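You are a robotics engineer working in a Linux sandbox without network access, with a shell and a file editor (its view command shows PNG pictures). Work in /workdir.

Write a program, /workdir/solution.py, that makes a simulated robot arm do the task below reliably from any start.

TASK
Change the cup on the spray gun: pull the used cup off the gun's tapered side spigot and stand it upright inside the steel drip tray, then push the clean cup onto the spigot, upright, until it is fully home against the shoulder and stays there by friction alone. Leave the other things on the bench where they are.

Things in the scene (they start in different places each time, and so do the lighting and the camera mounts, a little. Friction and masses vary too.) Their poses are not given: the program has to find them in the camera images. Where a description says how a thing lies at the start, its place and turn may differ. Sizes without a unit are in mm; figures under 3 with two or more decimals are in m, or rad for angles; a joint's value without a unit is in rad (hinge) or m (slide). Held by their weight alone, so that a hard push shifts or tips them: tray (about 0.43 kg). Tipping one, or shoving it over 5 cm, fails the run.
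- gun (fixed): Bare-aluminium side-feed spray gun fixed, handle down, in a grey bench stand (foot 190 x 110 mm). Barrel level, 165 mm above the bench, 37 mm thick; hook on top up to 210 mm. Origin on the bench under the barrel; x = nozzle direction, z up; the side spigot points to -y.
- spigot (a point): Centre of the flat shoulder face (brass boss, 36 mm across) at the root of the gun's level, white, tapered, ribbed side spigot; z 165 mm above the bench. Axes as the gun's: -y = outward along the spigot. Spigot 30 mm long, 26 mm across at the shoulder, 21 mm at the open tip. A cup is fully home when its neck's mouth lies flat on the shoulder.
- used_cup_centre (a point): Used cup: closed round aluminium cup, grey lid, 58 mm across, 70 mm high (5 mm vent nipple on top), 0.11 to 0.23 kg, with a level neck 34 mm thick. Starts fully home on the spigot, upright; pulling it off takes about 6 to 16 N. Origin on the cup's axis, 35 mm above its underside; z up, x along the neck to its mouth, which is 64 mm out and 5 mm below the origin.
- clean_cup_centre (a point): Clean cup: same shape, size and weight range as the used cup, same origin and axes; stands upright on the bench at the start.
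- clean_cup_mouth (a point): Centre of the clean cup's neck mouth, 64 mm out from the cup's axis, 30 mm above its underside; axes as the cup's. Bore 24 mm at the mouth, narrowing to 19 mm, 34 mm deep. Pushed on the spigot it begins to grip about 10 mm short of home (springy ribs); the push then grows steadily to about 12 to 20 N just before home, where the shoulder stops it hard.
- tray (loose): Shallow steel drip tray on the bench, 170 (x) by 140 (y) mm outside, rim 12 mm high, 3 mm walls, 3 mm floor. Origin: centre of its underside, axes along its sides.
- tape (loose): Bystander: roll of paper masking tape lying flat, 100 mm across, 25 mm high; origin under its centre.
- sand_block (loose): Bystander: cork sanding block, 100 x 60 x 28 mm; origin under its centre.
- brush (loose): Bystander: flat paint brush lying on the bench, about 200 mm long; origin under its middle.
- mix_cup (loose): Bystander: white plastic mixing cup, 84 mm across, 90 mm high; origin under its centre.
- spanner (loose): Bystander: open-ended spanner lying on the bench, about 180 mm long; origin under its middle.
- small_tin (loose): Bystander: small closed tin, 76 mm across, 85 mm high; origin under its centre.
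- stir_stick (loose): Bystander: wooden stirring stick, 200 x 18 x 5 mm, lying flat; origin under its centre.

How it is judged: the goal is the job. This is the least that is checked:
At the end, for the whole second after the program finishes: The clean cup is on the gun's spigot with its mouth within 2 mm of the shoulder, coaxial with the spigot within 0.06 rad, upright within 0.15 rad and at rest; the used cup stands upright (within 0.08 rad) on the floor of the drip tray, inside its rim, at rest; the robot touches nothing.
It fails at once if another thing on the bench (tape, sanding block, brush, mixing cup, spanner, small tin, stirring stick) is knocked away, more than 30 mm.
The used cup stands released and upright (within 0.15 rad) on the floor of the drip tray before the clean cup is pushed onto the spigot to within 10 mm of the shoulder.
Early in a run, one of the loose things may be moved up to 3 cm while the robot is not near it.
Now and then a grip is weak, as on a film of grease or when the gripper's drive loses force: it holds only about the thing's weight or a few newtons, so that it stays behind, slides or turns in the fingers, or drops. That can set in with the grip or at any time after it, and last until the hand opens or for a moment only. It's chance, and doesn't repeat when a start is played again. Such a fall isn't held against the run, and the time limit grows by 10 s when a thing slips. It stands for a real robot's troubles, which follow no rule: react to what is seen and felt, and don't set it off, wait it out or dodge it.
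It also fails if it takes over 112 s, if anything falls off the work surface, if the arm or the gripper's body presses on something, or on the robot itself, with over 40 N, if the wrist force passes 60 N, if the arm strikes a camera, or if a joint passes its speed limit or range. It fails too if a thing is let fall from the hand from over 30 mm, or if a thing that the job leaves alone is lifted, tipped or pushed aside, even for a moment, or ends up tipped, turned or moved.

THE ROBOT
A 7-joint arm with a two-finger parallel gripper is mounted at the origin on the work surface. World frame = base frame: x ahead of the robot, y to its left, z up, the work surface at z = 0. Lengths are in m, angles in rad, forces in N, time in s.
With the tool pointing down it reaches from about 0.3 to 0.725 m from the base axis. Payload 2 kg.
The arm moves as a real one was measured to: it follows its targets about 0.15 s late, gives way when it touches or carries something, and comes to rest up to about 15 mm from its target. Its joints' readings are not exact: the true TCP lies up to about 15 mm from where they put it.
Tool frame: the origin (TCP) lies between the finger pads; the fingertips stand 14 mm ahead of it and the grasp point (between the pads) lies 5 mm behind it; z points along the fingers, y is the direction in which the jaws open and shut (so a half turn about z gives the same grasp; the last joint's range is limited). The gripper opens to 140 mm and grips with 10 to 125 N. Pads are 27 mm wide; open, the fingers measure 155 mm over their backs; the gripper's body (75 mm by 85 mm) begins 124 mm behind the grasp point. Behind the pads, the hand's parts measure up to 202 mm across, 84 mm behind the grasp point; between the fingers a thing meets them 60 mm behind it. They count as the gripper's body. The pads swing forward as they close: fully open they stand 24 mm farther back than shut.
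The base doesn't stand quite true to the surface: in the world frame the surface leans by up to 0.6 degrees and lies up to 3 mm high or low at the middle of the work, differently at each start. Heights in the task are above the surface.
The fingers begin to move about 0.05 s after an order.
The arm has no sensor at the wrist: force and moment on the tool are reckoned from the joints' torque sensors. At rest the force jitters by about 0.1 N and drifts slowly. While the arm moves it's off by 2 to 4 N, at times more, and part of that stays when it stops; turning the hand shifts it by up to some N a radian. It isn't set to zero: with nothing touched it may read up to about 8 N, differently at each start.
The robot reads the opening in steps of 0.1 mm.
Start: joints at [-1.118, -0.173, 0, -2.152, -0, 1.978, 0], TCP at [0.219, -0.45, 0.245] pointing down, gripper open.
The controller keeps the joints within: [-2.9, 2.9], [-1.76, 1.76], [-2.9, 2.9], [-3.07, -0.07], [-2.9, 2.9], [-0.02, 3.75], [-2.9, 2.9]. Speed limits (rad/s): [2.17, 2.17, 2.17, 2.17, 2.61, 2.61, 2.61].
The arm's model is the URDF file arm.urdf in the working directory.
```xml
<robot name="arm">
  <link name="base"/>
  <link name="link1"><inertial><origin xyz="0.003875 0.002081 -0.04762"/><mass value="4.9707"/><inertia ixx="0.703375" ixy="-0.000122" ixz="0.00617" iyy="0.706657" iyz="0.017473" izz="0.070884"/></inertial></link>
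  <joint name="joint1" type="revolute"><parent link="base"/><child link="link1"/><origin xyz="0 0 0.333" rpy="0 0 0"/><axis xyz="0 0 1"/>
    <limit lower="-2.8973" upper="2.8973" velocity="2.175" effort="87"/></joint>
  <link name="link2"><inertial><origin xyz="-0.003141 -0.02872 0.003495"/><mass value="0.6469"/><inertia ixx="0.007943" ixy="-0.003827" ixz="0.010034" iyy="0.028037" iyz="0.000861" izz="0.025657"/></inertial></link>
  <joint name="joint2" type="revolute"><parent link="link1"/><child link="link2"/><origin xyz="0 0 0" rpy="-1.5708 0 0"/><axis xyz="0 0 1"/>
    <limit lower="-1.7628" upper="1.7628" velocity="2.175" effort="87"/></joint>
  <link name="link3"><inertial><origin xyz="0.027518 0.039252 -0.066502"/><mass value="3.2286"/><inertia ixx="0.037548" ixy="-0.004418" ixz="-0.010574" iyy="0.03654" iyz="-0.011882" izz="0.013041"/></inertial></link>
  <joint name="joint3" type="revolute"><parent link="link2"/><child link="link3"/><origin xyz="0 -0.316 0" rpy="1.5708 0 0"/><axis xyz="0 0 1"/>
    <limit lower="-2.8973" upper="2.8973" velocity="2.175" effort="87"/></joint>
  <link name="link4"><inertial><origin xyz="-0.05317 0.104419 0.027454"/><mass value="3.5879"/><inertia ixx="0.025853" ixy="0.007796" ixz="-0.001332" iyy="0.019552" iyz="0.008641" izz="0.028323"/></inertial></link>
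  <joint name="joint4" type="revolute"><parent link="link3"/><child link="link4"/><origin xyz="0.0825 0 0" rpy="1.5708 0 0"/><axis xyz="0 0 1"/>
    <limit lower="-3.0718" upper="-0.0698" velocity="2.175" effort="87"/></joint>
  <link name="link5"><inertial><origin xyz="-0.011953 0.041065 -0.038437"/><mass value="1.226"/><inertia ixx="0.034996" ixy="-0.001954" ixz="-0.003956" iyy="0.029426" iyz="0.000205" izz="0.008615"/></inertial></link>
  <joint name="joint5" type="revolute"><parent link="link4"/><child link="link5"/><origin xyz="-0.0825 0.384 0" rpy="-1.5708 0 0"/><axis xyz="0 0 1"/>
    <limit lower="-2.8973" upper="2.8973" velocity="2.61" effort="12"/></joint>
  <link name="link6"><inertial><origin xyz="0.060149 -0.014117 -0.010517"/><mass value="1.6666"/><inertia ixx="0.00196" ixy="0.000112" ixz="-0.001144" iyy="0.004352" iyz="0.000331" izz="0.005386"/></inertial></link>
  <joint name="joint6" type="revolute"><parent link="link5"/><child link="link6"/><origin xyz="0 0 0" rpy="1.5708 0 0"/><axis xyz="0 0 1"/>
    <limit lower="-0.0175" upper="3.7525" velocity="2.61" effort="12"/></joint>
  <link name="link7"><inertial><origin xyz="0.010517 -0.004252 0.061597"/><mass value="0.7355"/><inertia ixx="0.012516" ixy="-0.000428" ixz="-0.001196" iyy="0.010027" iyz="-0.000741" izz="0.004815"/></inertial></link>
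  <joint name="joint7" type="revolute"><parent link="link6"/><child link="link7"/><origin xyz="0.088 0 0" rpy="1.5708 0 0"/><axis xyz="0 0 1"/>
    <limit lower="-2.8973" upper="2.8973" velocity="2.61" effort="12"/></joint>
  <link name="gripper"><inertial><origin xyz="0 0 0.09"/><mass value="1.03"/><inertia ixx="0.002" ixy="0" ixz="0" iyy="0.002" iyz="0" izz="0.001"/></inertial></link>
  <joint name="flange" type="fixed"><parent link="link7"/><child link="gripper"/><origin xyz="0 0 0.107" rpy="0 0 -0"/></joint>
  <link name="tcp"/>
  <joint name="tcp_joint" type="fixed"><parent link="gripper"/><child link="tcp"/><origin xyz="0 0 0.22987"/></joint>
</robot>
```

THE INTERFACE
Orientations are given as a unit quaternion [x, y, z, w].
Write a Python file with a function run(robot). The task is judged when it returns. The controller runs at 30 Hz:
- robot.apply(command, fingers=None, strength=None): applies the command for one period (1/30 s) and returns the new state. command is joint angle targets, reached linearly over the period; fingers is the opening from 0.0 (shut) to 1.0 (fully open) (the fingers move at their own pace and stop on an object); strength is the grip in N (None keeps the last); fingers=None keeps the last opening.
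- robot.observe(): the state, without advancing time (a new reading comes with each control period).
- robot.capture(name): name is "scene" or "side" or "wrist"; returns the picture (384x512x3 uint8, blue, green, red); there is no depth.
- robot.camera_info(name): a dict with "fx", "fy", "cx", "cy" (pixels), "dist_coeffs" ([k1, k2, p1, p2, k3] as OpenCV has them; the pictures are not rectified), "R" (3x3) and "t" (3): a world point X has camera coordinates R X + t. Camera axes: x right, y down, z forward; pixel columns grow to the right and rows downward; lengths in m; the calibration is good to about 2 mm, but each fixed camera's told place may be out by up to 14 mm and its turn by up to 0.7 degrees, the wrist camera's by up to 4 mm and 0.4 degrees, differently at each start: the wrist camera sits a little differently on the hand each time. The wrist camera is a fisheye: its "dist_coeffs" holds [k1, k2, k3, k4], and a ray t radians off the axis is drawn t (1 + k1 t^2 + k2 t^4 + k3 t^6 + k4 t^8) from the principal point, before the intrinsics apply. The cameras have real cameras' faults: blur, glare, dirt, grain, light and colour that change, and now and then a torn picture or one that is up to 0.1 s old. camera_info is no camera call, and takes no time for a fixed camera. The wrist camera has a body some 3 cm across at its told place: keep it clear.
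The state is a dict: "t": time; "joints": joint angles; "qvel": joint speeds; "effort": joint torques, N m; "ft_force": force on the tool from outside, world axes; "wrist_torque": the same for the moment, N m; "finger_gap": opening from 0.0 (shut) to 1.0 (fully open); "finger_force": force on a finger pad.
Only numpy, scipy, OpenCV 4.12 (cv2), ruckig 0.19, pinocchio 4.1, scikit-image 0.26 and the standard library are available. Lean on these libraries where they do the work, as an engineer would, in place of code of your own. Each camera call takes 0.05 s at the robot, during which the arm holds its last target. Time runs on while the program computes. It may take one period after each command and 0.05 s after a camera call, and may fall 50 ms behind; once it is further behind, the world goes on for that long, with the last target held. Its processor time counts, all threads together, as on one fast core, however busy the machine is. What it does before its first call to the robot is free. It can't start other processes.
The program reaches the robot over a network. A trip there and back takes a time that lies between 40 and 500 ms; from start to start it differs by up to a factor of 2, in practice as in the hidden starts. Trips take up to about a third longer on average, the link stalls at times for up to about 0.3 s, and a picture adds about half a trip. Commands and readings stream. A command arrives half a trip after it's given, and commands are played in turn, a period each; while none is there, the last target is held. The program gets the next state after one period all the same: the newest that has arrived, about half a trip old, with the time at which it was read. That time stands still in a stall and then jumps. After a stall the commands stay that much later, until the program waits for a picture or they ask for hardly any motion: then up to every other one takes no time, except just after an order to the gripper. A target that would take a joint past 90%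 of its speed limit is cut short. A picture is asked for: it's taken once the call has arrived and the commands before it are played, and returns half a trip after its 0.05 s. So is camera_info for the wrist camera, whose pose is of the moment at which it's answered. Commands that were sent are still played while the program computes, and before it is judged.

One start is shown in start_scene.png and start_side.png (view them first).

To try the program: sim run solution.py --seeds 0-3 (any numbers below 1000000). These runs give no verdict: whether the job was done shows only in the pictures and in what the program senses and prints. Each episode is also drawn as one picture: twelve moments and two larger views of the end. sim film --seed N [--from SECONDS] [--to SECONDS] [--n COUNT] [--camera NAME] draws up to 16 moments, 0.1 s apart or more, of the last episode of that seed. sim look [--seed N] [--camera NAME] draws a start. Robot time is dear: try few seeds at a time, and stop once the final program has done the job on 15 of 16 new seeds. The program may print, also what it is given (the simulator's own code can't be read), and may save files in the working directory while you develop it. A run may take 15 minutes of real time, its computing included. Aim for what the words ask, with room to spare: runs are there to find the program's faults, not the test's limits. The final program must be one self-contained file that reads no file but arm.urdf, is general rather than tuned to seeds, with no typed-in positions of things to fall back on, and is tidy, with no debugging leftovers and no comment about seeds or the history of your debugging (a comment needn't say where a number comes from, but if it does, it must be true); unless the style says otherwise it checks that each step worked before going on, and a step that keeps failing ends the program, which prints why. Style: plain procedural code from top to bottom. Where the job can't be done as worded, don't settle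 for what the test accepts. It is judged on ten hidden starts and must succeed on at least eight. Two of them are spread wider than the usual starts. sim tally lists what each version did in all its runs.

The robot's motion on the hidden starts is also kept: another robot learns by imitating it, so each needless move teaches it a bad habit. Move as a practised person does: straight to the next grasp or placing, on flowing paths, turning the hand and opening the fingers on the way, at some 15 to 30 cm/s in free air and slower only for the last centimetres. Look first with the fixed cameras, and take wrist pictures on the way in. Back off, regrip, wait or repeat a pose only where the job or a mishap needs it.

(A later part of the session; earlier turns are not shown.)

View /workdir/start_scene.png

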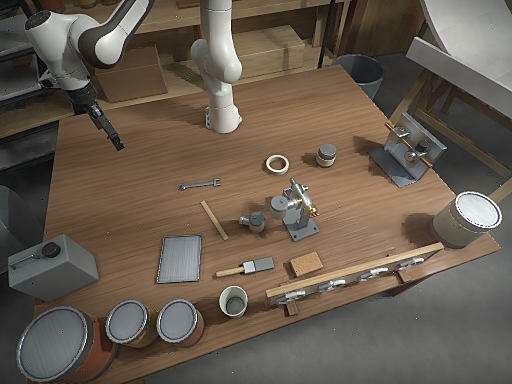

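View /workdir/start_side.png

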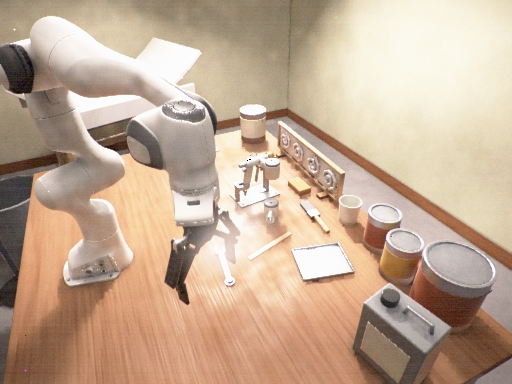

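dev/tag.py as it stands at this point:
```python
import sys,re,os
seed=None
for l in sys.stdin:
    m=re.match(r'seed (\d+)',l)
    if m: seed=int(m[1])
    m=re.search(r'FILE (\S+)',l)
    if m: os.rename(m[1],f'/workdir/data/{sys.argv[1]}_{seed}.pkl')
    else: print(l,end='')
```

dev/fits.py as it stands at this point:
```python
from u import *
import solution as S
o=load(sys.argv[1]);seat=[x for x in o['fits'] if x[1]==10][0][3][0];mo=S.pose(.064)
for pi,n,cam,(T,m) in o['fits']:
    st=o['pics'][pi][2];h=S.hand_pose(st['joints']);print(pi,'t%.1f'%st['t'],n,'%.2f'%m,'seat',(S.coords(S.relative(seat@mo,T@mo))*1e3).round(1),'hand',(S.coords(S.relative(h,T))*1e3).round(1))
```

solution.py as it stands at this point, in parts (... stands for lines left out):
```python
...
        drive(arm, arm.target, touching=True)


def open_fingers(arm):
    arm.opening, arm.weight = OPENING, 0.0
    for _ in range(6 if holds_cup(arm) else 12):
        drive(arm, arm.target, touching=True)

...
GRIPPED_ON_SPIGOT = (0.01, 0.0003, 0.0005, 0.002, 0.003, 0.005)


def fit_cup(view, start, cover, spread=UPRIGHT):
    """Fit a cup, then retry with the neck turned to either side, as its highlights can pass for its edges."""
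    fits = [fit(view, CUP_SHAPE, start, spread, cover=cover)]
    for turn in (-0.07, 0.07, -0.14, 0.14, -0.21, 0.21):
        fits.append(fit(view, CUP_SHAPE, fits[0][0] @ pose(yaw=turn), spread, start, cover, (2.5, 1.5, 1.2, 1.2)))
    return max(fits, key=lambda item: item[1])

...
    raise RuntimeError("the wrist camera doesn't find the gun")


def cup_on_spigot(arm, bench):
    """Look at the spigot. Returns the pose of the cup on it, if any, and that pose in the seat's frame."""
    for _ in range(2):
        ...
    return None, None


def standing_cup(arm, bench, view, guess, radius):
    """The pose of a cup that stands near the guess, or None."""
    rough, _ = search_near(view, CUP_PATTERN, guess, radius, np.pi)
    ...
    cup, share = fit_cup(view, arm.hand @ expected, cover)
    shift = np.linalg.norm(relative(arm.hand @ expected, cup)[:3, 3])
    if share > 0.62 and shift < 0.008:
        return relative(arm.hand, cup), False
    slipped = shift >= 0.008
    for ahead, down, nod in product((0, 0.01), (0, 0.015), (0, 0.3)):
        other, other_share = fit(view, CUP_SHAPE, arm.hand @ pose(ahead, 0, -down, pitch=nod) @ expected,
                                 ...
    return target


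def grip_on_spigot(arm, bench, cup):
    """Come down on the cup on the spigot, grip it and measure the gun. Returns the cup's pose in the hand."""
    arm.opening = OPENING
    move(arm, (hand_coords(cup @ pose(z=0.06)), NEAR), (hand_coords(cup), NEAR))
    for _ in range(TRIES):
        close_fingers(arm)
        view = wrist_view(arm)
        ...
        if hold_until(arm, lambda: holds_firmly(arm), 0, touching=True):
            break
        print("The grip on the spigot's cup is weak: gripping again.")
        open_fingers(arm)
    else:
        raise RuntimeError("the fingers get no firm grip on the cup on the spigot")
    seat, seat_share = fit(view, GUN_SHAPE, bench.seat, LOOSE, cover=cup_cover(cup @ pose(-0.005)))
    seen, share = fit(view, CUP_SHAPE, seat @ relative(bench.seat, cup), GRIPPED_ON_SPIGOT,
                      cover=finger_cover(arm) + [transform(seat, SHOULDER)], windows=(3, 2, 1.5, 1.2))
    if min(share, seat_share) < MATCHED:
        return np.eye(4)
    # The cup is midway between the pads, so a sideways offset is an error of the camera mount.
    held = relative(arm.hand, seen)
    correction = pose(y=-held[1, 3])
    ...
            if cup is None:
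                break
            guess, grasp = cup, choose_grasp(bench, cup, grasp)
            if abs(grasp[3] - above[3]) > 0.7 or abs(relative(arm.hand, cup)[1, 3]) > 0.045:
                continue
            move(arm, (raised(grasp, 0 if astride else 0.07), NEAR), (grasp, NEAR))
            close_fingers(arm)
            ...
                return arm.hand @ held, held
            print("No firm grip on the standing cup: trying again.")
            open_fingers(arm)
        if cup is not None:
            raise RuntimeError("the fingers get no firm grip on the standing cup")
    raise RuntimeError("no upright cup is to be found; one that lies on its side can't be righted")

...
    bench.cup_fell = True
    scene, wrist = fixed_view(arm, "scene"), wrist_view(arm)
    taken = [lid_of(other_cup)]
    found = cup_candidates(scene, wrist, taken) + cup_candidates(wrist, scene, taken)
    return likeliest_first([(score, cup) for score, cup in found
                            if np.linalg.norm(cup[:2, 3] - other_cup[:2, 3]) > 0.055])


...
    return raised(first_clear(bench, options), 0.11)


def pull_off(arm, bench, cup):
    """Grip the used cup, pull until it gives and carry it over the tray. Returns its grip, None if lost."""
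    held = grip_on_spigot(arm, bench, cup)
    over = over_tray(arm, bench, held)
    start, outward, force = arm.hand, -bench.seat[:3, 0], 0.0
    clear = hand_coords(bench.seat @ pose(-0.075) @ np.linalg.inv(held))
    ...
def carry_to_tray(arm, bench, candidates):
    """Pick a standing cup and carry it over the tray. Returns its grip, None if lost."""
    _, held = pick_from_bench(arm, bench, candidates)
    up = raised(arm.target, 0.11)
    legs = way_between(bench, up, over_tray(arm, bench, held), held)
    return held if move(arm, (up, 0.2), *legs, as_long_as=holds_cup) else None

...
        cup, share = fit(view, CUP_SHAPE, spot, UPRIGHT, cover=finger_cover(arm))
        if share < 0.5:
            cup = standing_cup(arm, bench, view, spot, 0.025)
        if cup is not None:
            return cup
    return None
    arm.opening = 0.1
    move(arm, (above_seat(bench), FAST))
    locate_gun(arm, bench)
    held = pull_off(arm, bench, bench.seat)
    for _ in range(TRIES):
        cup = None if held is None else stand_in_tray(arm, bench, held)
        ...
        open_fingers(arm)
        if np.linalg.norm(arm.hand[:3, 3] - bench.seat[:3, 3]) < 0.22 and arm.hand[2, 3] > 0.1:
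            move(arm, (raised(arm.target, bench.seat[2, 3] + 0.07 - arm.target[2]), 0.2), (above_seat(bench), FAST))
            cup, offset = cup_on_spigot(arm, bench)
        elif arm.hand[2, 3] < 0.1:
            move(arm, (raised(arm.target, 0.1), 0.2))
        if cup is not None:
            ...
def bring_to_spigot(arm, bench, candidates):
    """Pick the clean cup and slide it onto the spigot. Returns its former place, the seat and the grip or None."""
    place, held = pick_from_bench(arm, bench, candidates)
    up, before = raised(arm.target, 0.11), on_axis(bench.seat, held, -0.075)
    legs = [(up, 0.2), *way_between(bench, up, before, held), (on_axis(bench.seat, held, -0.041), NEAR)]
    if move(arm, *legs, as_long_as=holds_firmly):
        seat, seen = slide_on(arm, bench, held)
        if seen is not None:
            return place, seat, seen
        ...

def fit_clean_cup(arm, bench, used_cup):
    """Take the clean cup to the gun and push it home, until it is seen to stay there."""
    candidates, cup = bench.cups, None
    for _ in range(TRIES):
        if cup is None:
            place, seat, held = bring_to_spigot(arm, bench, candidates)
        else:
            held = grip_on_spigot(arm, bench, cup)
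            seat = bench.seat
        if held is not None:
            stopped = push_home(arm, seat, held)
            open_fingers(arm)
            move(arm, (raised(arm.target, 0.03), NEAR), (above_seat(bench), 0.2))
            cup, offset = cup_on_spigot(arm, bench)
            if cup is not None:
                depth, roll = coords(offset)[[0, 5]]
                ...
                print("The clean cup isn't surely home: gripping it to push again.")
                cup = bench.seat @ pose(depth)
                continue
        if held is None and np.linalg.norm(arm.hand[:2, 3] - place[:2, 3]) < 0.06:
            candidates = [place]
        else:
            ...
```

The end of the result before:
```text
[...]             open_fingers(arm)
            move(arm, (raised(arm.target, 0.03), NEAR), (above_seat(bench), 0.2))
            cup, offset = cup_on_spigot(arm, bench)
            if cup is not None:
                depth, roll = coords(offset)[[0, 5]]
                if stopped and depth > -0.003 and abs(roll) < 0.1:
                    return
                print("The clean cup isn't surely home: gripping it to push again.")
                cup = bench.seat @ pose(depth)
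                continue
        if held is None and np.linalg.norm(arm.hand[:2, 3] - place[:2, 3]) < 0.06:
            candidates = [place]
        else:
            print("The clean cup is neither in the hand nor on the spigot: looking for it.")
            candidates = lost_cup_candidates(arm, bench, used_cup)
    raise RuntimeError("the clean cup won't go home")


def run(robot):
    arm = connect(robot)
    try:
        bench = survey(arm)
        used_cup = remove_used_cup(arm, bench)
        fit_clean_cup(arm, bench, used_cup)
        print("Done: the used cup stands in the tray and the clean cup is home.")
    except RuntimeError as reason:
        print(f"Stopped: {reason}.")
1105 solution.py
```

```bash
cd /workdir; python3 - <<'E'
exec(open('dev/ed.py').read())
between("def cup_on_spigot","def standing_cup",'''def hanging(seat, depth):
    """The pose of a cup left on the spigot; depth is 0 when home. It sags where the ribs don't grip it."""
    return seat @ pose(0.045, pitch=np.interp(depth, (-0.011, -0.005), (-0.09, 0))) @ pose(depth - 0.045)


def cup_on_spigot(arm, bench):
    """Look at the spigot. Returns the depth and the roll of the cup on it, both None if none is seen."""
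    for _ in range(2):
        view = wrist_view(arm)
        seat, share = fit(view, GUN_SHAPE, bench.seat, LOOSE, cover=cup_cover(bench.seat @ pose(-0.005)))
        if share < MATCHED:
            continue
        cover = finger_cover(arm) + [transform(seat, SHOULDER)]
        best, best_share = None, MATCHED
        for roll, depth in product((0, 0.3, -0.3), (0, -0.006, -0.012, -0.018)):
            cup, share = fit(view, CUP_SHAPE, hanging(seat, depth) @ pose(roll=roll), ON_SPIGOT, cover=cover)
            if share > best_share:
                best, best_share = cup, share
            if share > 0.7:
                break
        if best is not None:
            return coords(relative(seat, best))[[0, 5]]
    return None, None


''')
rep("def grip_on_spigot(arm, bench, cup):","def grip_on_spigot(arm, bench, depth):")
rep("    arm.opening = OPENING\n    move(","    arm.opening = OPENING\n    cup = hanging(bench.seat, depth)\n    move(")
rep("seat @ relative(bench.seat, cup), GRIPPED","hanging(seat, depth), GRIPPED")
rep("        return np.eye(4)\n    # The cup","        return relative(arm.hand, cup)\n    # The cup")
rep("def pull_off(arm, bench, cup):","def pull_off(arm, bench, depth):");rep("    held = grip_on_spigot(arm, bench, cup)\n    over","    held = grip_on_spigot(arm, bench, depth)\n    over")
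rep("pull_off(arm, bench, bench.seat)","pull_off(arm, bench, 0.0)")
rep("        open_fingers(arm)\n        if np.linalg.norm(arm.hand[:3, 3]","        open_fingers(arm)\n        depth = None\n        if np.linalg.norm(arm.hand[:3, 3]")
rep("            cup, offset = cup_on_spigot(arm, bench)\n        elif","            depth, _ = cup_on_spigot(arm, bench)\n        elif")
rep("        if cup is not None:\n            held = pull_off(arm, bench, bench.seat @ pose(offset[0, 3]))","        if depth is not None:\n            held = pull_off(arm, bench, depth)")
rep("def fit_cup(view, start, cover, spread=UPRIGHT):","def fit_cup(view, start, cover):");rep("start, spread, cover=cover)]","start, UPRIGHT, cover=cover)]");rep("pose(yaw=turn), spread,","pose(yaw=turn), UPRIGHT,")
rep("LOOSE = (","# Spreads for fit(): along x, y and z, then about them.\nLOOSE = (")
rep("            if abs(grasp[3] - above[3]) > 0.7 or abs(relative(arm.hand, cup)[1, 3]) > 0.045:\n                continue","""            aside = abs(relative(arm.hand, cup)[1, 3])
            if abs(grasp[3] - above[3]) > 0.7 or aside > (0.022 if astride else 0.045):
                continue  # too far off to correct on the way down""")
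rep('''    found = cup_candidates(scene, wrist, taken) + cup_candidates(wrist, scene, taken)
''','''    found = cup_candidates(scene, wrist, taken)
    found += cup_candidates(wrist, scene, taken + [lid_of(cup) for _, cup in found])
''')
between("    up, before = raised(arm.target, 0.11), on_axis","        seat, seen = slide_on",'''    up, before, near_tip = raised(arm.target, 0.11), on_axis(bench.seat, held, -0.075), on_axis(bench.seat, held, -0.041)
    arrived = move(arm, (up, 0.2), *way_between(bench, up, before, held), (near_tip, NEAR), as_long_as=holds_firmly)
    if not arrived and holds_firmly(arm) and arm.target[2] > up[2] - 0.005:
        # The grip failed only for a moment; the picture at the tip shows whether the cup has slipped.
        arrived = move(arm, *way_between(bench, arm.target, before, held), (near_tip, NEAR), as_long_as=holds_firmly)
    if arrived:
''')
rep("    up, before, near_tip = raised(arm.target, 0.11), on_axis(","    up = raised(arm.target, 0.11)\n    before, near_tip = on_axis(")
between("    candidates, cup = bench.cups, None","        if held is None and np",'''    candidates, depth = bench.cups, None
    for _ in range(TRIES):
        if depth is None:
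            place, seat, held = bring_to_spigot(arm, bench, candidates)
        else:
            held = grip_on_spigot(arm, bench, depth)
            seat = bench.seat
        if held is not None:
            stopped = push_home(arm, seat, held)
            open_fingers(arm)
            move(arm, (raised(arm.target, 0.03), NEAR), (above_seat(bench), 0.2))
            depth, roll = cup_on_spigot(arm, bench)
            if depth is not None:
                # From up here a cup that is home reads about 1.3 mm short.
                if stopped and depth > -0.0028 and abs(roll) < 0.1:
                    return
                print("The clean cup isn't surely home: gripping it to push again.")
                continue
            if stopped:
                raise RuntimeError("the clean cup was felt to go home, but the wrist camera can't confirm it")
''')
save()
E
awk 'length>120' solution.py; wc -l solution.py; grep -o '^def [a-z_]*' solution.py | sort | uniq -d; python3 - <<'E'
import re;s=open('/workdir/solution.py').read()
print([n for n in set(re.findall(r'^(?:def )?([A-Za-z_]+)(?: =|\()',s,re.M)) if len(re.findall(r'\b'+n+r'\b',s))<2])
E
sim run dev/f_push.py --seeds 105 | python3 dev/tag.py push; sim run dev/f_pull.py --seeds 19 | python3 dev/tag.py pull;python3 dev/fits.py push_105 | cut -c1-140|tail -7; sed -n '1,/^# -* finding the things/p' solution.py
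```

```text
1120 solution.py
[]
seed 105: ran (39.13 s, 1.52 s of it while the program computed)
  peaks (forces smoothed over 0.04 s; joint_speed as a share of its limit): {'wrist_N': 35.44, 'joint_speed': 0.62}
  printed:
    The clean cup isn't surely home: gripping it to push again.
    Done: the used cup stands in the tray and the clean cup is home.
seed 105 drawn, picture: /workdir/pics/film_74_105.png
1 run
seed 19: ran (39.0 s, 1.44 s of it while the program computed)
  peaks (forces smoothed over 0.04 s; joint_speed as a share of its limit): {'wrist_N': 31.49, 'joint_speed': 0.47}
  printed:
    The used cup is neither firmly held nor standing in the tray: looking for it.
    Done: the used cup stands in the tray and the clean cup is home.
seed 19 drawn, picture: /workdir/pics/film_75_19.png
1 run
8 t30.4 6 0.38 seat [-6.3  0.7 -2.7 -1.4  5.9 56.3] hand [ 23.2   0.4 -86.6  -1.9  -3.2  58.1]
8 t30.4 6 0.57 seat [-13.3   0.8  -2.9  -0.9  -8.1  14.4] hand [ 16.1   0.5 -87.7  -1.4 -17.3  16.2]
8 t30.4 6 0.81 seat [-13.3   0.8  -2.3  -1.  -83.8  -5.6] hand [ 16.4   0.5 -92.   -1.7 -93.   -3.8]
9 t32.5 10 0.76 seat [ 1.   1.1 -2.   2.9  3.   2.6] hand [14.5  0.8  3.   2.2 86.1  2.6]
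9 t32.5 6 0.56 seat [-11.1   1.   -1.5   3.5 -87.1   2.8] hand [ 2.3  0.6 -1.2  2.8 -4.   2.8]
10 t37.6 10 0.84 seat [-1.7  0.4 -2.4 -1.6  2.9 -1.6] hand [ 24.9   0.8 -84.9  -6.4  -6.3  -3. ]
10 t37.6 6 0.86 seat [-3.   0.1 -2.2 -3.7  3.1 25.4] hand [ 23.7   0.6 -84.7  -8.4  -6.1  24. ]
"""Change the cup on a spray gun: used cup into the drip tray, clean cup onto the spigot.

The fixed cameras find the things roughly; outline fits in wrist pictures place them exactly.
The gun and the held cup are measured by the same camera from nearly the same arm posture, so the
errors of the joint readings and of the camera mount cancel when the one is put on the other.

Poses are 4x4 matrices. Frames, all with z up:
  cup   origin where the cup's axis meets the neck's axis, x along the neck
  seat  fixed to the gun: the frame of a cup that is fully home
  hand  the frame of an ideally gripped cup; the jaws move along y, the camera is on the +x side
  tray  centre of its underside
"""
from collections import deque
from itertools import product
from types import SimpleNamespace

import cv2
import numpy as np
import pinocchio as pin
from scipy import ndimage
from scipy.spatial.distance import cdist

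cv2.setNumThreads(1)

MM = 0.001
DT = 1 / 30
SPIGOT_HEIGHT = 0.165
NECK_HEIGHT = 0.030
NECK_REACH = 0.064
LID_HEIGHT = 0.038        # above the neck's axis
TRAY_FLOOR = 0.003
CUP_WEIGHT = 1.7
GRIP_FORCE = 80
OPENING = 0.080           # of the fingers around a cup
FAST, NEAR, SLOW = 0.28, 0.12, 0.03
TRIES = 7


# ---------------------------------------------------------------- poses

def pose(x=0.0, y=0.0, z=0.0, yaw=0.0, pitch=0.0, roll=0.0):
    T = np.eye(4)
    T[:3, :3] = pin.rpy.rpyToMatrix(float(roll), float(pitch), float(yaw))
    T[:3, 3] = x, y, z
    return T


def coords(T):
    """The x, y, z, yaw, pitch and roll of a pose."""
    return np.r_[T[:3, 3], pin.rpy.matrixToRpy(T[:3, :3].copy())[::-1]]


def relative(frame, T):
    return np.linalg.solve(frame, T)


def transform(T, points):
    return points @ T[:3, :3].T + T[:3, 3]


def wrap(angle):
    return (angle + np.pi) % (2 * np.pi) - np.pi


# ---------------------------------------------------------------- shapes of the things (sizes in mm)

def lathe(axis, profile, centre=(0, 0, 0)):
    """Points of a convex solid turned about an axis; the profile holds (place along it, radius)."""
    angles = np.linspace(0, 2 * np.pi, 48, endpoint=False)
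    rings = [np.c_[np.full(48, along), r * np.cos(angles), r * np.sin(angles)] for along, r in profile]
    return (np.roll(np.vstack(rings), axis, axis=1) + centre) * MM


def box(xs, ys, zs):
    return np.array([(x, y, z) for x in xs for y in ys for z in zs]) * MM


# A shape is a list of (convex part, weight of its outline), the parts nearest a camera above first.
# Parts of weight 0 only hide others. Sizes that the task doesn't state were measured in wrist pictures.
BARREL = (96, 0, 0)
CUP_SHAPE = [
    (lathe(2, [(31.7, 28.9), (39.5, 28.9), (40, 28.4)]), 1.0),          # lid
    (lathe(0, [(63.9, 17)]), 0.7),                                      # mouth
    (lathe(0, [(53.5, 17.2), (63.9, 17.2)]), 1.0),                      # collar
    (lathe(0, [(20, 14), (29, 14)]), 0.0),                              # root of the neck
    (lathe(0, [(27, 15.2), (54, 15.2)]), 1.0),                          # neck
    (lathe(2, [(-30, 28.5), (32, 28.5)]), 0.0),                         # body, which mirrors the bench
]
SPIGOT = lathe(0, [(34, 10.5), (64, 13)])
SHOULDER = lathe(0, [(64, 17.9), (69.2, 17.9)])
GUN_SHAPE = [
    (lathe(0, [(72, 12), (88, 12)]), 0.0),                              # top of the boss
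    (SHOULDER, 1.0),
    (lathe(1, [(-56, 17), (-72, 12)], BARREL), 0.0),                    # nozzle
    (lathe(1, [(-39.5, 20), (-54.2, 20)], BARREL), 1.0),                # air cap
    (box((80, 112), (-66, -73.2), (0, 4)), 0.5),                        # its horns
    (lathe(1, [(-38, 16.7), (-15, 18.5), (8, 18.5), (59, 16.7), (66, 12)], BARREL), 0.3),
    (lathe(1, [(64, 9.5), (92, 9.5), (95, 6.5)], BARREL), 0.5),         # needle knob
    (lathe(0, [(68, 13.2), (90, 13.2)]), 1.0),                          # boss
    (lathe(0, [(110, 9), (130, 9)], (0, 36, 0)), 0.0),                  # side knob
    (box((39.6, 149.6), (-70.8, 119.2), (-165, -156.8)), 0.7),          # foot of the stand
]
TRAY_SHAPE = [(box((-85, 85), (-70, 70), (0, 12)), 1.0)]

# A pattern is a list of (feature, weight, z, rows of x, y, direction of the edge's normal).
EDGE, GREY, BRASS = 0, 2, 3


def ring(radius, count, x=0, y=0):
    angles = np.linspace(0, 2 * np.pi, count, endpoint=False)
    return np.c_[x + radius * np.cos(angles), y + radius * np.sin(angles), angles]


def rectangle(half_x, half_y, count, x=0, y=0):
    along = np.linspace(-0.85, 0.85, count)
    return np.array([(x + side * half_x, y + a * half_y, 0) for side in (-1, 1) for a in along]
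                    + [(x + a * half_x, y + side * half_y, np.pi / 2) for side in (-1, 1) for a in along])


def patch(xs, ys, normal=0.0):
    return np.array([(x, y, normal) for x in xs for y in ys], float)


CUP_PATTERN = [
    (EDGE, 1.0, 38, ring(29, 20)),
    (GREY, 0.7, 38, np.vstack([ring(21, 10), ring(8, 3)])),
    (GREY, -0.7, 38, ring(38, 14)),
    (GREY, 0.4, 5, patch((42, 50, 58), (-7, 7))),
    (GREY, -0.25, 5, np.vstack([patch((50, 60), (-26, 26)), patch((78,), (-8, 8))])),
    (EDGE, 0.4, 5, np.vstack([patch((42, 50, 58), (-16, 16), np.pi / 2), patch((64,), (-8, 8))])),
]
GUN_PATTERN = [
    (EDGE, 1.0, 38, ring(29, 20)),
    (GREY, 0.5, 38, ring(18, 8)),
    (GREY, 0.5, 5, np.vstack([patch((42, 55), (0,)), patch((100,), (-25, 0, 25, 50, 80))])),
    (BRASS, 0.8, 5, np.vstack([ring(8, 4, 100, -52), patch((72,), (-5, 5))])),
    (GREY, -0.5, 5, np.vstack([ring(8, 4, 100, -52), patch((72,), (-5, 5))])),
    (EDGE, 0.5, 5, patch((82, 118), (-50, -25, 25, 45))),
    (EDGE, 1.2, -159, rectangle(55, 95, 7, 100, 22)),
    (GREY, 0.5, -159, rectangle(42, 82, 3, 100, 22)),
]
TRAY_PATTERN = [
    (EDGE, 1.0, 9, rectangle(84, 69, 8)),
    (GREY, 1.0, 9, np.vstack([rectangle(74, 59, 4), ring(30, 4)])),
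    (GREY, -1.0, 9, rectangle(97, 82, 4)),
]
TALL_BYSTANDERS = [(42, 90), (38, 85)]  # radius and height of the mixing cup and the small tin


def rod(start, end, radius):
    """A row of spheres, as rows of x, y, z and radius."""
    count = int(np.linalg.norm(np.subtract(end, start)) / 12) + 2
    return np.c_[np.linspace(start, end, count), np.full(count, radius)] * MM


def cage(xs, ys, z_low, z_high):
    return box(xs, ys, np.linspace(z_low, z_high, (z_high - z_low) // 15 + 2))


# For clearance checks, obstacles are spheres and the moving things are points on their surfaces.
GUN_SPHERES = np.vstack([
    rod((43, 0, 0), (60, 0, 0), 13), rod((70, 0, 0), (90, 0, 0), 19),                # spigot, boss
    rod((96, -60, 0), (96, 80, 0), 21), rod((96, 15, 32), (96, 50, 32), 14),         # barrel, hook
    rod((96, -35, -140), (96, -35, -10), 28), rod((96, 85, -130), (96, 55, -20), 35),  # stand, handle
])
CUP_SPHERES = np.vstack([rod((0, 0, -10), (0, 0, 25), 33), rod((30, 0, 0), (55, 0, 0), 19)])
CUP_POINTS = np.vstack([cage((-29, 0, 29), (-25, 25), -30, 45), cage((47, 64), (-17, 0, 17), -17, 17)])
HAND_POINTS = np.vstack([
    cage((-14, 14), (-50, 50), -11, 40),                                # pads
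    cage((-16, 0, 16), (-72, -54, -36, 36, 54, 72), 58, 165),           # finger links
    cage((-38, 0, 38), (-43, 0, 43), 129, 230),                         # body
    cage((60, 100), (-40, 0), 190, 230),                                # camera
])


# ---------------------------------------------------------------- vision

def make_view(picture, info, camera):
    """A picture with its camera's pose, as log-colour channels and grey and brass likeness."""
    median = cv2.medianBlur(picture, 3)
    hot = cv2.absdiff(picture, median).max(axis=2, keepdims=True) > 70
    smooth = cv2.GaussianBlur(np.where(hot, median, picture).astype(np.float32), (0, 0), 0.7)
    blue, green, red = cv2.split(cv2.log(smooth + 8))
    warm, yellow = red - blue, green - blue
    wood_warm, wood_yellow = surroundings(warm), surroundings(yellow)
    contrast = float(np.clip(np.median(wood_warm[100:280:8, 130:380:8]), 0.25, 0.8))
    grey = np.clip((wood_warm - warm) / (0.8 * contrast), 0, 1)
    brass = np.clip((yellow - wood_yellow) / (0.6 * contrast), 0, 1)
    light = cv2.cvtColor(smooth, cv2.COLOR_BGR2GRAY)
    light = cv2.log(light + float(np.median(light[::8, ::8])))
    return SimpleNamespace(info=info, camera=camera,
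                           channels=cv2.merge([1.5 * light, 0.6 * warm / contrast, grey, brass]))


def surroundings(channel):
    """The wide median of a log-colour ratio, which on the bench is that of the wood."""
    small = cv2.resize(channel, None, fx=1 / 8, fy=1 / 8, interpolation=cv2.INTER_AREA)
    median = cv2.medianBlur(np.clip(100 * small + 100, 0, 255).astype(np.uint8), 25)
    return cv2.resize(median.astype(np.float32) / 100 - 1, channel.shape[::-1])


def camera_pose(info):
    return pin.SE3(np.array(info["R"]), np.array(info["t"])).inverse().homogeneous


def project(view, points):
    """Pixels of world points."""
    info = view.info
    matrix = np.array([[info["fx"], 0, info["cx"]], [0, info["fy"], info["cy"]], [0, 0, 1]])
    lens = np.array(info["dist_coeffs"], float)
    local = transform(np.linalg.inv(view.camera), points.reshape(-1, 1, 3))
    flat = local[..., :2] / np.maximum(local[..., 2:], 0.01)
    if len(lens) == 4:
        pixels = cv2.fisheye.distortPoints(flat, matrix, lens)
    else:
        rays = cv2.convertPointsToHomogeneous(np.clip(flat, -1.1, 1.1))
        pixels = cv2.projectPoints(rays, np.zeros(3), np.zeros(3), matrix, lens)[0]
    return pixels.reshape(points.shape[:-1] + (2,))


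def sample(view, pixels):
    return cv2.remap(view.channels, pixels.astype(np.float32), None, cv2.INTER_CUBIC,
                     borderMode=cv2.BORDER_REPLICATE)


def level_features(view, xs, ys, z):
    """The picture laid on a level plane: edge direction (as cos 2a and sin 2a), grey and brass."""
    grid = np.stack(np.meshgrid(xs, ys, [z], indexing="ij"), axis=-1)[:, :, 0]
    flat = sample(view, project(view, grid))
    gx, gy = (cv2.Sobel(flat[..., :2], -1, *order, scale=1 / 8) for order in ((0, 1), (1, 0)))
    xx, yy, xy = (g[..., 0] + g[..., 1] for g in (gx * gx, gy * gy, gx * gy))
    energy = xx + yy + 0.06 ** 2
    return [(xx - yy) / energy, 2 * xy / energy, flat[..., 2].copy(), flat[..., 3].copy()]


def search(view, pattern, z, low, high, step, yaws, allowed=None):
    """The upright pose at height z, between two corners, that suits a pattern best, and its score."""
    pad = int(max(np.hypot(*rows[:, :2].T).max() for *_, rows in pattern) * MM / step) + 2
    nx, ny = np.ceil(np.subtract(high, low) / step).astype(int) + 1
    xs = low[0] + step * np.arange(-pad, nx + pad)
    ys = low[1] + step * np.arange(-pad, ny + pad)
    levels = {level: level_features(view, xs, ys, z + level * MM) for level in {mark[2] for mark in pattern}}
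    x, y = np.meshgrid(xs[pad:-pad], ys[pad:-pad], indexing="ij")
    start = np.zeros((nx, ny), np.float32)
    if allowed:
        start[~allowed(x, y)] = -100
    best, best_score = None, -np.inf
    for yaw in yaws:
        score = start.copy()
        turn = pose(yaw=yaw)[:2, :2]
        for feature, weight, level, rows in pattern:
            maps, share = levels[level], weight / len(rows)
            cells = np.rint(rows[:, :2] @ turn.T * MM / step).astype(int) + pad
            for (i, j), angle in zip(cells.tolist(), 2 * (rows[:, 2] + yaw)):
                mix = {0: np.cos(angle), 1: np.sin(angle)} if feature == EDGE else {feature: 1}
                for channel, factor in mix.items():
                    cv2.scaleAdd(maps[channel][i:i + nx, j:j + ny], share * factor, score, score)
        cell = np.unravel_index(score.argmax(), score.shape)
        if score[cell] > best_score:
            best, best_score = pose(x[cell], y[cell], z, yaw), score[cell]
    return best, best_score / sum(max(mark[1], 0) for mark in pattern)


def search_bench(view, pattern, z, turn=2 * np.pi, taken=()):
    """Search the bench within reach, but not where the pattern's top lines up with a taken point."""
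    eye = view.camera[:3, 3]
    top = z + max(mark[2] for mark in pattern) * MM

    def allowed(x, y):
        free = (np.hypot(x, y) > 0.25) & (np.hypot(x, y) < 0.85)
        for point in taken:
            spot = eye + (point - eye) * (top - eye[2]) / (point[2] - eye[2])
            free &= np.hypot(x - spot[0], y - spot[1]) > 0.035
        return free

    return search(view, pattern, z, (0.15, -0.62), (0.82, 0.55), 0.004, np.arange(0, turn, np.pi / 24), allowed)


def search_near(view, pattern, guess, radius, turn):
    x, y, z, yaw = coords(guess)[:4]
    return search(view, pattern, z, (x - radius, y - radius), (x + radius, y + radius), 0.003,
                  yaw + np.arange(-turn, turn + 0.01, 0.1))


def outline(view, shape, T, cover):
    """Points on the visible outlines of a shape's parts, directions along them, and weights."""
    to_camera = relative(view.camera, T)

    def flatten(points):
        local = transform(to_camera, points)
        return (local[:, :2] / local[:, 2:]).astype(np.float32)

    hulls, found = [], []
    for part, weight in [(transform(np.linalg.inv(T), points), 0.0) for points in cover] + shape:
        corners = cv2.convexHull(flatten(part), returnPoints=False)[:, 0]
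        loop = part[np.r_[corners, corners[0]]]
        if weight > 0:
            length = np.r_[0, np.cumsum(np.linalg.norm(np.diff(flatten(loop), axis=0), axis=1))]
            places = np.arange(0, length[-1], max(0.009, length[-1] / 100))
            points, ahead = (np.column_stack([np.interp(places + shift, length, axis) for axis in loop.T])
                             for shift in (0, 0.001))
            for point, onward, flat in zip(points, ahead, flatten(points).tolist()):
                if all(cv2.pointPolygonTest(hull, flat, True) < -0.006 for hull in hulls):
                    found.append((*point, *(onward - point), weight))
        hulls.append(flatten(loop))
    found = np.reshape(found, (-1, 7))
    return found[:, :3], found[:, 3:6], found[:, 6]


def find_edges(view, pixels, normals, window):
    """For each pixel, the distance along its normal to the likeliest edge, and that edge's strength."""
    offsets = np.arange(-9, 9.01, 0.25)
    lines = pixels[:, None] + offsets[:, None] * normals[:, None]
    aside = normals[:, None] @ [[0, 1], [-1, 0]]
    profiles = sum(sample(view, lines + k * aside)[..., :2] for k in (-1, 0, 1)) / 3
    slope = 4 * np.linalg.norm(ndimage.gaussian_filter1d(profiles, 2, axis=1, order=1), axis=2)
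    peaks = slope * (slope == ndimage.maximum_filter1d(slope, 3, axis=1))
    pick = (np.sqrt(peaks) * np.exp(-0.5 * (offsets / window) ** 2)).argmax(axis=1)
    inside = ((pixels > 3) & (pixels < np.array(view.channels.shape[1::-1]) - 4)).all(axis=1)
    return offsets[pick], slope[np.arange(len(pick)), pick] * inside


def fit(view, shape, start, spread, prior=None, cover=(), windows=(5, 4, 3, 2, 1.5, 1.2, 1.2)):
    """Move a shape until its outline lies on the picture's edges.

    spread: how far it may be from the prior pose along and about its own x, y and z.
    cover: convex sets of world points that hide it. Returns the pose and the share of it matched.
    """
    T, prior = start, start if prior is None else prior
    for window in windows:
        points, along, weights = outline(view, shape, T, cover)
        if len(points) < 20:
            return T, 0.0
        pixels = project(view, transform(T, points))
        normals = (project(view, transform(T, points + along)) - pixels) @ [[0, 1], [-1, 0]]
        normals /= np.linalg.norm(normals, axis=1, keepdims=True) + 1e-12
        misses, strength = find_edges(view, pixels, normals, window)
        trust = weights * strength ** 2 / (strength ** 2 + 0.05 ** 2)
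        nudged = [project(view, transform(T @ pin.exp6(1e-4 * e).homogeneous, points)) for e in np.eye(6)]
        jacobian = np.column_stack([((n - pixels) * normals).sum(axis=1) / 1e-4 for n in nudged])
        pull = np.diag(np.array(spread, float) ** -2)
        strayed = pin.log6(relative(prior, T)).vector
        change = np.zeros(6)
        for _ in range(5):
            left = misses - jacobian @ change
            weighted = jacobian.T * (trust / (1 + (left / (0.4 * window)) ** 2))
            change = np.linalg.solve(weighted @ jacobian + pull, weighted @ misses - pull @ strayed)
        T = T @ pin.exp6(change).homogeneous
    return T, np.average((abs(left) < 0.9) & (strength > 0.03), weights=weights)


# ---------------------------------------------------------------- the arm

MODEL = pin.buildModelFromUrdf("arm.urdf")
DATA = MODEL.createData()
TCP, FLANGE = MODEL.getFrameId("tcp"), MODEL.getFrameId("gripper")
TCP_TO_HAND = np.diag([-1.0, 1.0, -1.0, 1.0])
FULL_OPENING = 0.140
LAST_JOINT_RANGE = 2.75
FLEX = 0.085 * MM  # per N: how far the joint readings run ahead of a hand that pushes

# The arm acts as springs and dampers at its joints and its flange, with dry friction in the joints.
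# The figures are rounded from fits to its torque readings.
JOINT_SPRING = np.diag([40.0, 30, 50, 25, 35, 25, 10])
JOINT_DAMPER = np.diag([4.0, 6, 5, 5, 3, 2, 1])
FLANGE_SPRING = np.diag([720.0, 720, 720, 15, 15, 15])
FLANGE_DAMPER = np.diag([35.0, 35, 35, 2, 2, 2])
FRICTION_UP = np.array([1.1, 0.5, 0.6, 1.05, 0.85, 0.9, 0.35])
FRICTION_DOWN = np.array([-0.95, -2.8, -0.6, -0.6, -0.85, -0.72, -0.38])


def hand_pose(joints):
    pin.framesForwardKinematics(MODEL, DATA, np.asarray(joints))
    return DATA.oMf[TCP].homogeneous @ TCP_TO_HAND


def jacobian_at(joints, frame):
    return pin.computeFrameJacobian(MODEL, DATA, np.asarray(joints), frame, pin.LOCAL_WORLD_ALIGNED)


def solve_joints(T, joints):
    """Joints near the given ones that put the hand at T, with the elbow upright."""
    for _ in range(3):
        now = hand_pose(joints)
        miss = np.r_[T[:3, 3] - now[:3, 3], pin.log3(T[:3, :3] @ now[:3, :3].T), -joints[2]]
        J = np.vstack([jacobian_at(joints, TCP), np.eye(7)[2]])
        change = np.linalg.solve(J.T @ J + 1e-4 * np.eye(7), J.T @ miss)
        joints = np.clip(joints + change, MODEL.lowerPositionLimit + 0.05, MODEL.upperPositionLimit - 0.05)
    return joints


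def spare_reach(target):
    """How much farther from the shoulder the wrist could be before the elbow is all but straight."""
    x, y, z = (pose(*target) @ pose(z=0.337))[:3, 3]
    return 0.714 - np.hypot(np.hypot(x, y) - 0.088, z - 0.333)


def last_joint(target):
    """About what the last joint reads with the hand at these coordinates."""
    return np.arctan2(target[1], target[0]) + np.pi - target[3]


def hand_coords(T):
    """Coordinates of a hand pose, with the yaw wound the way the last joint can follow."""
    target = coords(T)
    target[3] += last_joint(target) - wrap(last_joint(target))
    return target


def connect(robot):
    """Everything the motion functions keep track of."""
    lens = robot.camera_info("wrist")
    state = robot.observe()
    joints = np.array(state["joints"])
    hand = hand_pose(joints)
    return SimpleNamespace(
        robot=robot, state=state, hand=hand, lens=lens, mount=relative(hand, camera_pose(lens)),
        trips=[], delay=10,  # periods from a command to its reading
        target=hand_coords(hand), speed=np.zeros(7), sent=deque([joints] * 40, maxlen=40),
        up=FRICTION_UP.copy(), down=FRICTION_DOWN.copy(), heading=np.zeros(7), trim=np.zeros(7),
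        extra=np.zeros(7), weight=0.0, opening=FULL_OPENING)


def drive(arm, target, push=(0, 0, 0), touching=False):
    """Command one period towards hand coordinates, pushing with a force at the neck's mouth.

    The joint targets lead by what damping, inertia, friction and load take from the arm's springs.
    While nothing is touched, the remaining error is trimmed away.
    """
    T = pose(*target)
    joints = solve_joints(T, arm.sent[-1])
    speed = (joints - arm.sent[-1]) / DT
    acceleration = np.clip((speed - arm.speed) / DT, -6, 6)
    J = jacobian_at(joints, FLANGE)
    spring = JOINT_SPRING + J.T @ FLANGE_SPRING @ J
    damper = JOINT_DAMPER + J.T @ FLANGE_DAMPER @ J

    error = np.zeros(7) if touching else tracking_error(arm)
    arm.trim = np.clip(arm.trim + 0.5 / (arm.delay + 6) * np.clip(spring @ error, -1, 1), -2, 2)
    arm.heading += 0.5 * (np.tanh((speed + 3 * error) / 0.002) - arm.heading)
    friction = (arm.up + arm.down) / 2 + 0.95 * arm.heading * (arm.up - arm.down) / 2
    wrench = np.r_[np.add(push, (0, 0, arm.weight)), np.cross(NECK_REACH * T[:3, 0], push)]
    arm.extra += 0.6 * (friction + arm.trim + jacobian_at(joints, TCP).T @ wrench - arm.extra)
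    torque = arm.extra + damper @ speed + inertial_torque(joints, speed, acceleration)
    command = np.clip(joints + np.linalg.solve(spring, torque),
                      MODEL.lowerPositionLimit + 0.02, MODEL.upperPositionLimit - 0.02)

    arm.target, arm.speed = np.array(target), speed
    arm.sent.append(joints)
    previous = arm.state
    arm.state = arm.robot.apply(command, arm.opening / FULL_OPENING, GRIP_FORCE)
    arm.hand = hand_pose(arm.state["joints"])
    if not touching:
        learn_friction(arm, previous)


def inertial_torque(joints, speed, acceleration):
    gravity = pin.computeGeneralizedGravity(MODEL, DATA, joints).copy()
    return pin.rnea(MODEL, DATA, joints, speed, acceleration) - gravity


def tracking_error(arm):
    """Joint error to the nearest point of that stretch of the path which the reading may belong to."""
    ages = np.linspace(max(arm.delay - 4, 0), arm.delay + 7, 100)
    path = np.column_stack([np.interp(ages, np.arange(40), joint[::-1]) for joint in np.transpose(arm.sent)])
    errors = path - arm.state["joints"]
    swept = np.abs(path[0] - path[-1]).max()
    return errors[np.linalg.norm(errors, axis=1).argmin()] / (1 + (swept / 0.03) ** 2)


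def learn_friction(arm, previous):
    """Note what torque each slowly and steadily turning joint takes in its direction."""
    state = arm.state
    elapsed = state["t"] - previous["t"]
    if not 0.01 < elapsed < 0.1:
        return
    joints, speed = np.array(state["joints"]), np.array(state["qvel"])
    acceleration = (speed - previous["qvel"]) / elapsed
    outside = jacobian_at(joints, FLANGE).T @ np.r_[state["ft_force"], state["wrist_torque"]]
    lost = state["effort"] + outside - pin.rnea(MODEL, DATA, joints, speed, acceleration)
    rate = 0.05 * ((abs(speed) > 0.012) & (abs(speed) < 0.3) & (abs(acceleration) < 0.6))
    arm.up += rate * (speed > 0) * np.clip(lost - arm.up, -0.7, 0.7)
    arm.down += rate * (speed < 0) * np.clip(lost - arm.down, -0.7, 0.7)


def plan(start, legs, blend=0.5):
    """Hand coordinates per period along legs of (goal, speed), with ends and corners smoothed."""
    points, times = [start], [0.0]
    for goal, speed in legs:
        change = goal - points[-1]
        turn = abs(last_joint(goal) - last_joint(points[-1]))
        times.append(times[-1] + max(np.linalg.norm(change[:3]) / speed, turn / 1.5,
                                     np.linalg.norm(change[4:]) / 0.5, DT))
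        points.append(goal)
    window = np.hanning(int(blend / DT) + 2)[1:-1]
    clock = np.arange(-blend / 2 + DT, times[-1] + blend / 2 + DT, DT)
    path = np.column_stack([np.interp(clock, times, axis) for axis in np.transpose(points)])
    return ndimage.convolve1d(path, window / window.sum(), axis=0, mode="nearest")


def move(arm, *legs, touching=False, push=(0, 0, 0), as_long_as=None):
    """Follow legs of (goal, speed), letting a push fade. Brakes and returns False if the condition fails."""
    if min(spare_reach(goal) for goal, _ in legs) < 0:
        raise RuntimeError("the place to go to is out of reach")
    path = plan(arm.target, legs)
    for step, target in enumerate(path):
        if as_long_as and not as_long_as(arm):
            for place in step - 1 + np.cumsum(np.linspace(1, 0, 9)):
                drive(arm, [np.interp(place, np.arange(len(path)), axis) for axis in path.T], touching=True)
            return False
        if not np.any(push) and np.linalg.norm(arm.state["ft_force"]) > 50:
            raise RuntimeError("the hand ran into something")
        drive(arm, target, np.multiply(push, max(0, 1 - step / 12)), touching or (np.any(push) and step < 25))
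    return True


def hold_until(arm, done, seconds, touching=False):
    for _ in range(int(seconds / DT) + arm.delay):
        if done():
            return True
        drive(arm, arm.target, touching=touching)
    return done()


def relax(arm):
    """Take the place where the hand is held as its target."""
    arm.target = hand_coords(arm.hand)
    arm.sent.extend([solve_joints(arm.hand, arm.sent[-1])] * 40)


def capture(arm, name):
    """Take a picture. How long that lasts tells the network's delay."""
    before = arm.state["t"]
    picture = arm.robot.capture(name)
    arm.state = arm.robot.observe()
    arm.hand = hand_pose(arm.state["joints"])
    arm.sent.extend([arm.sent[-1]] * 40)
    arm.trips.append((arm.state["t"] - before - 0.05) / 1.5)
    arm.delay = int(np.clip(np.median(arm.trips) / DT + 3, 3, 25))
    return picture


def fixed_view(arm, name):
    info = arm.robot.camera_info(name)
    return make_view(capture(arm, name), info, camera_pose(info))


def wrist_view(arm):
    for _ in range(4):  # a picture may be 0.1 s old
        drive(arm, arm.target, touching=True)
    picture = capture(arm, "wrist")
    return make_view(picture, arm.lens, arm.hand @ arm.mount)


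# ---------------------------------------------------------------- the gripper

def gap(arm):
    return arm.state["finger_gap"] * FULL_OPENING


def holds_cup(arm):
    return 0.045 < gap(arm) < 0.063


def holds_firmly(arm):
    return 0.052 < gap(arm) < 0.063 and arm.state["finger_force"] > 0.7 * GRIP_FORCE


def close_fingers(arm):
    arm.opening = 0.0
    for _ in range(5):
        drive(arm, arm.target, touching=True)


def open_fingers(arm):
    arm.opening, arm.weight = OPENING, 0.0
    for _ in range(6 if holds_cup(arm) else 12):
        drive(arm, arm.target, touching=True)


def finger_cover(arm):
    half = gap(arm) / 2 / MM
    return [transform(arm.hand, box((-14, 14), (side * half, side * (half + 25)), (-11, 70))) for side in (-1, 1)]


def cup_cover(cup):
    return [transform(cup, part) for part, _ in CUP_SHAPE]


# ---------------------------------------------------------------- finding the things
```

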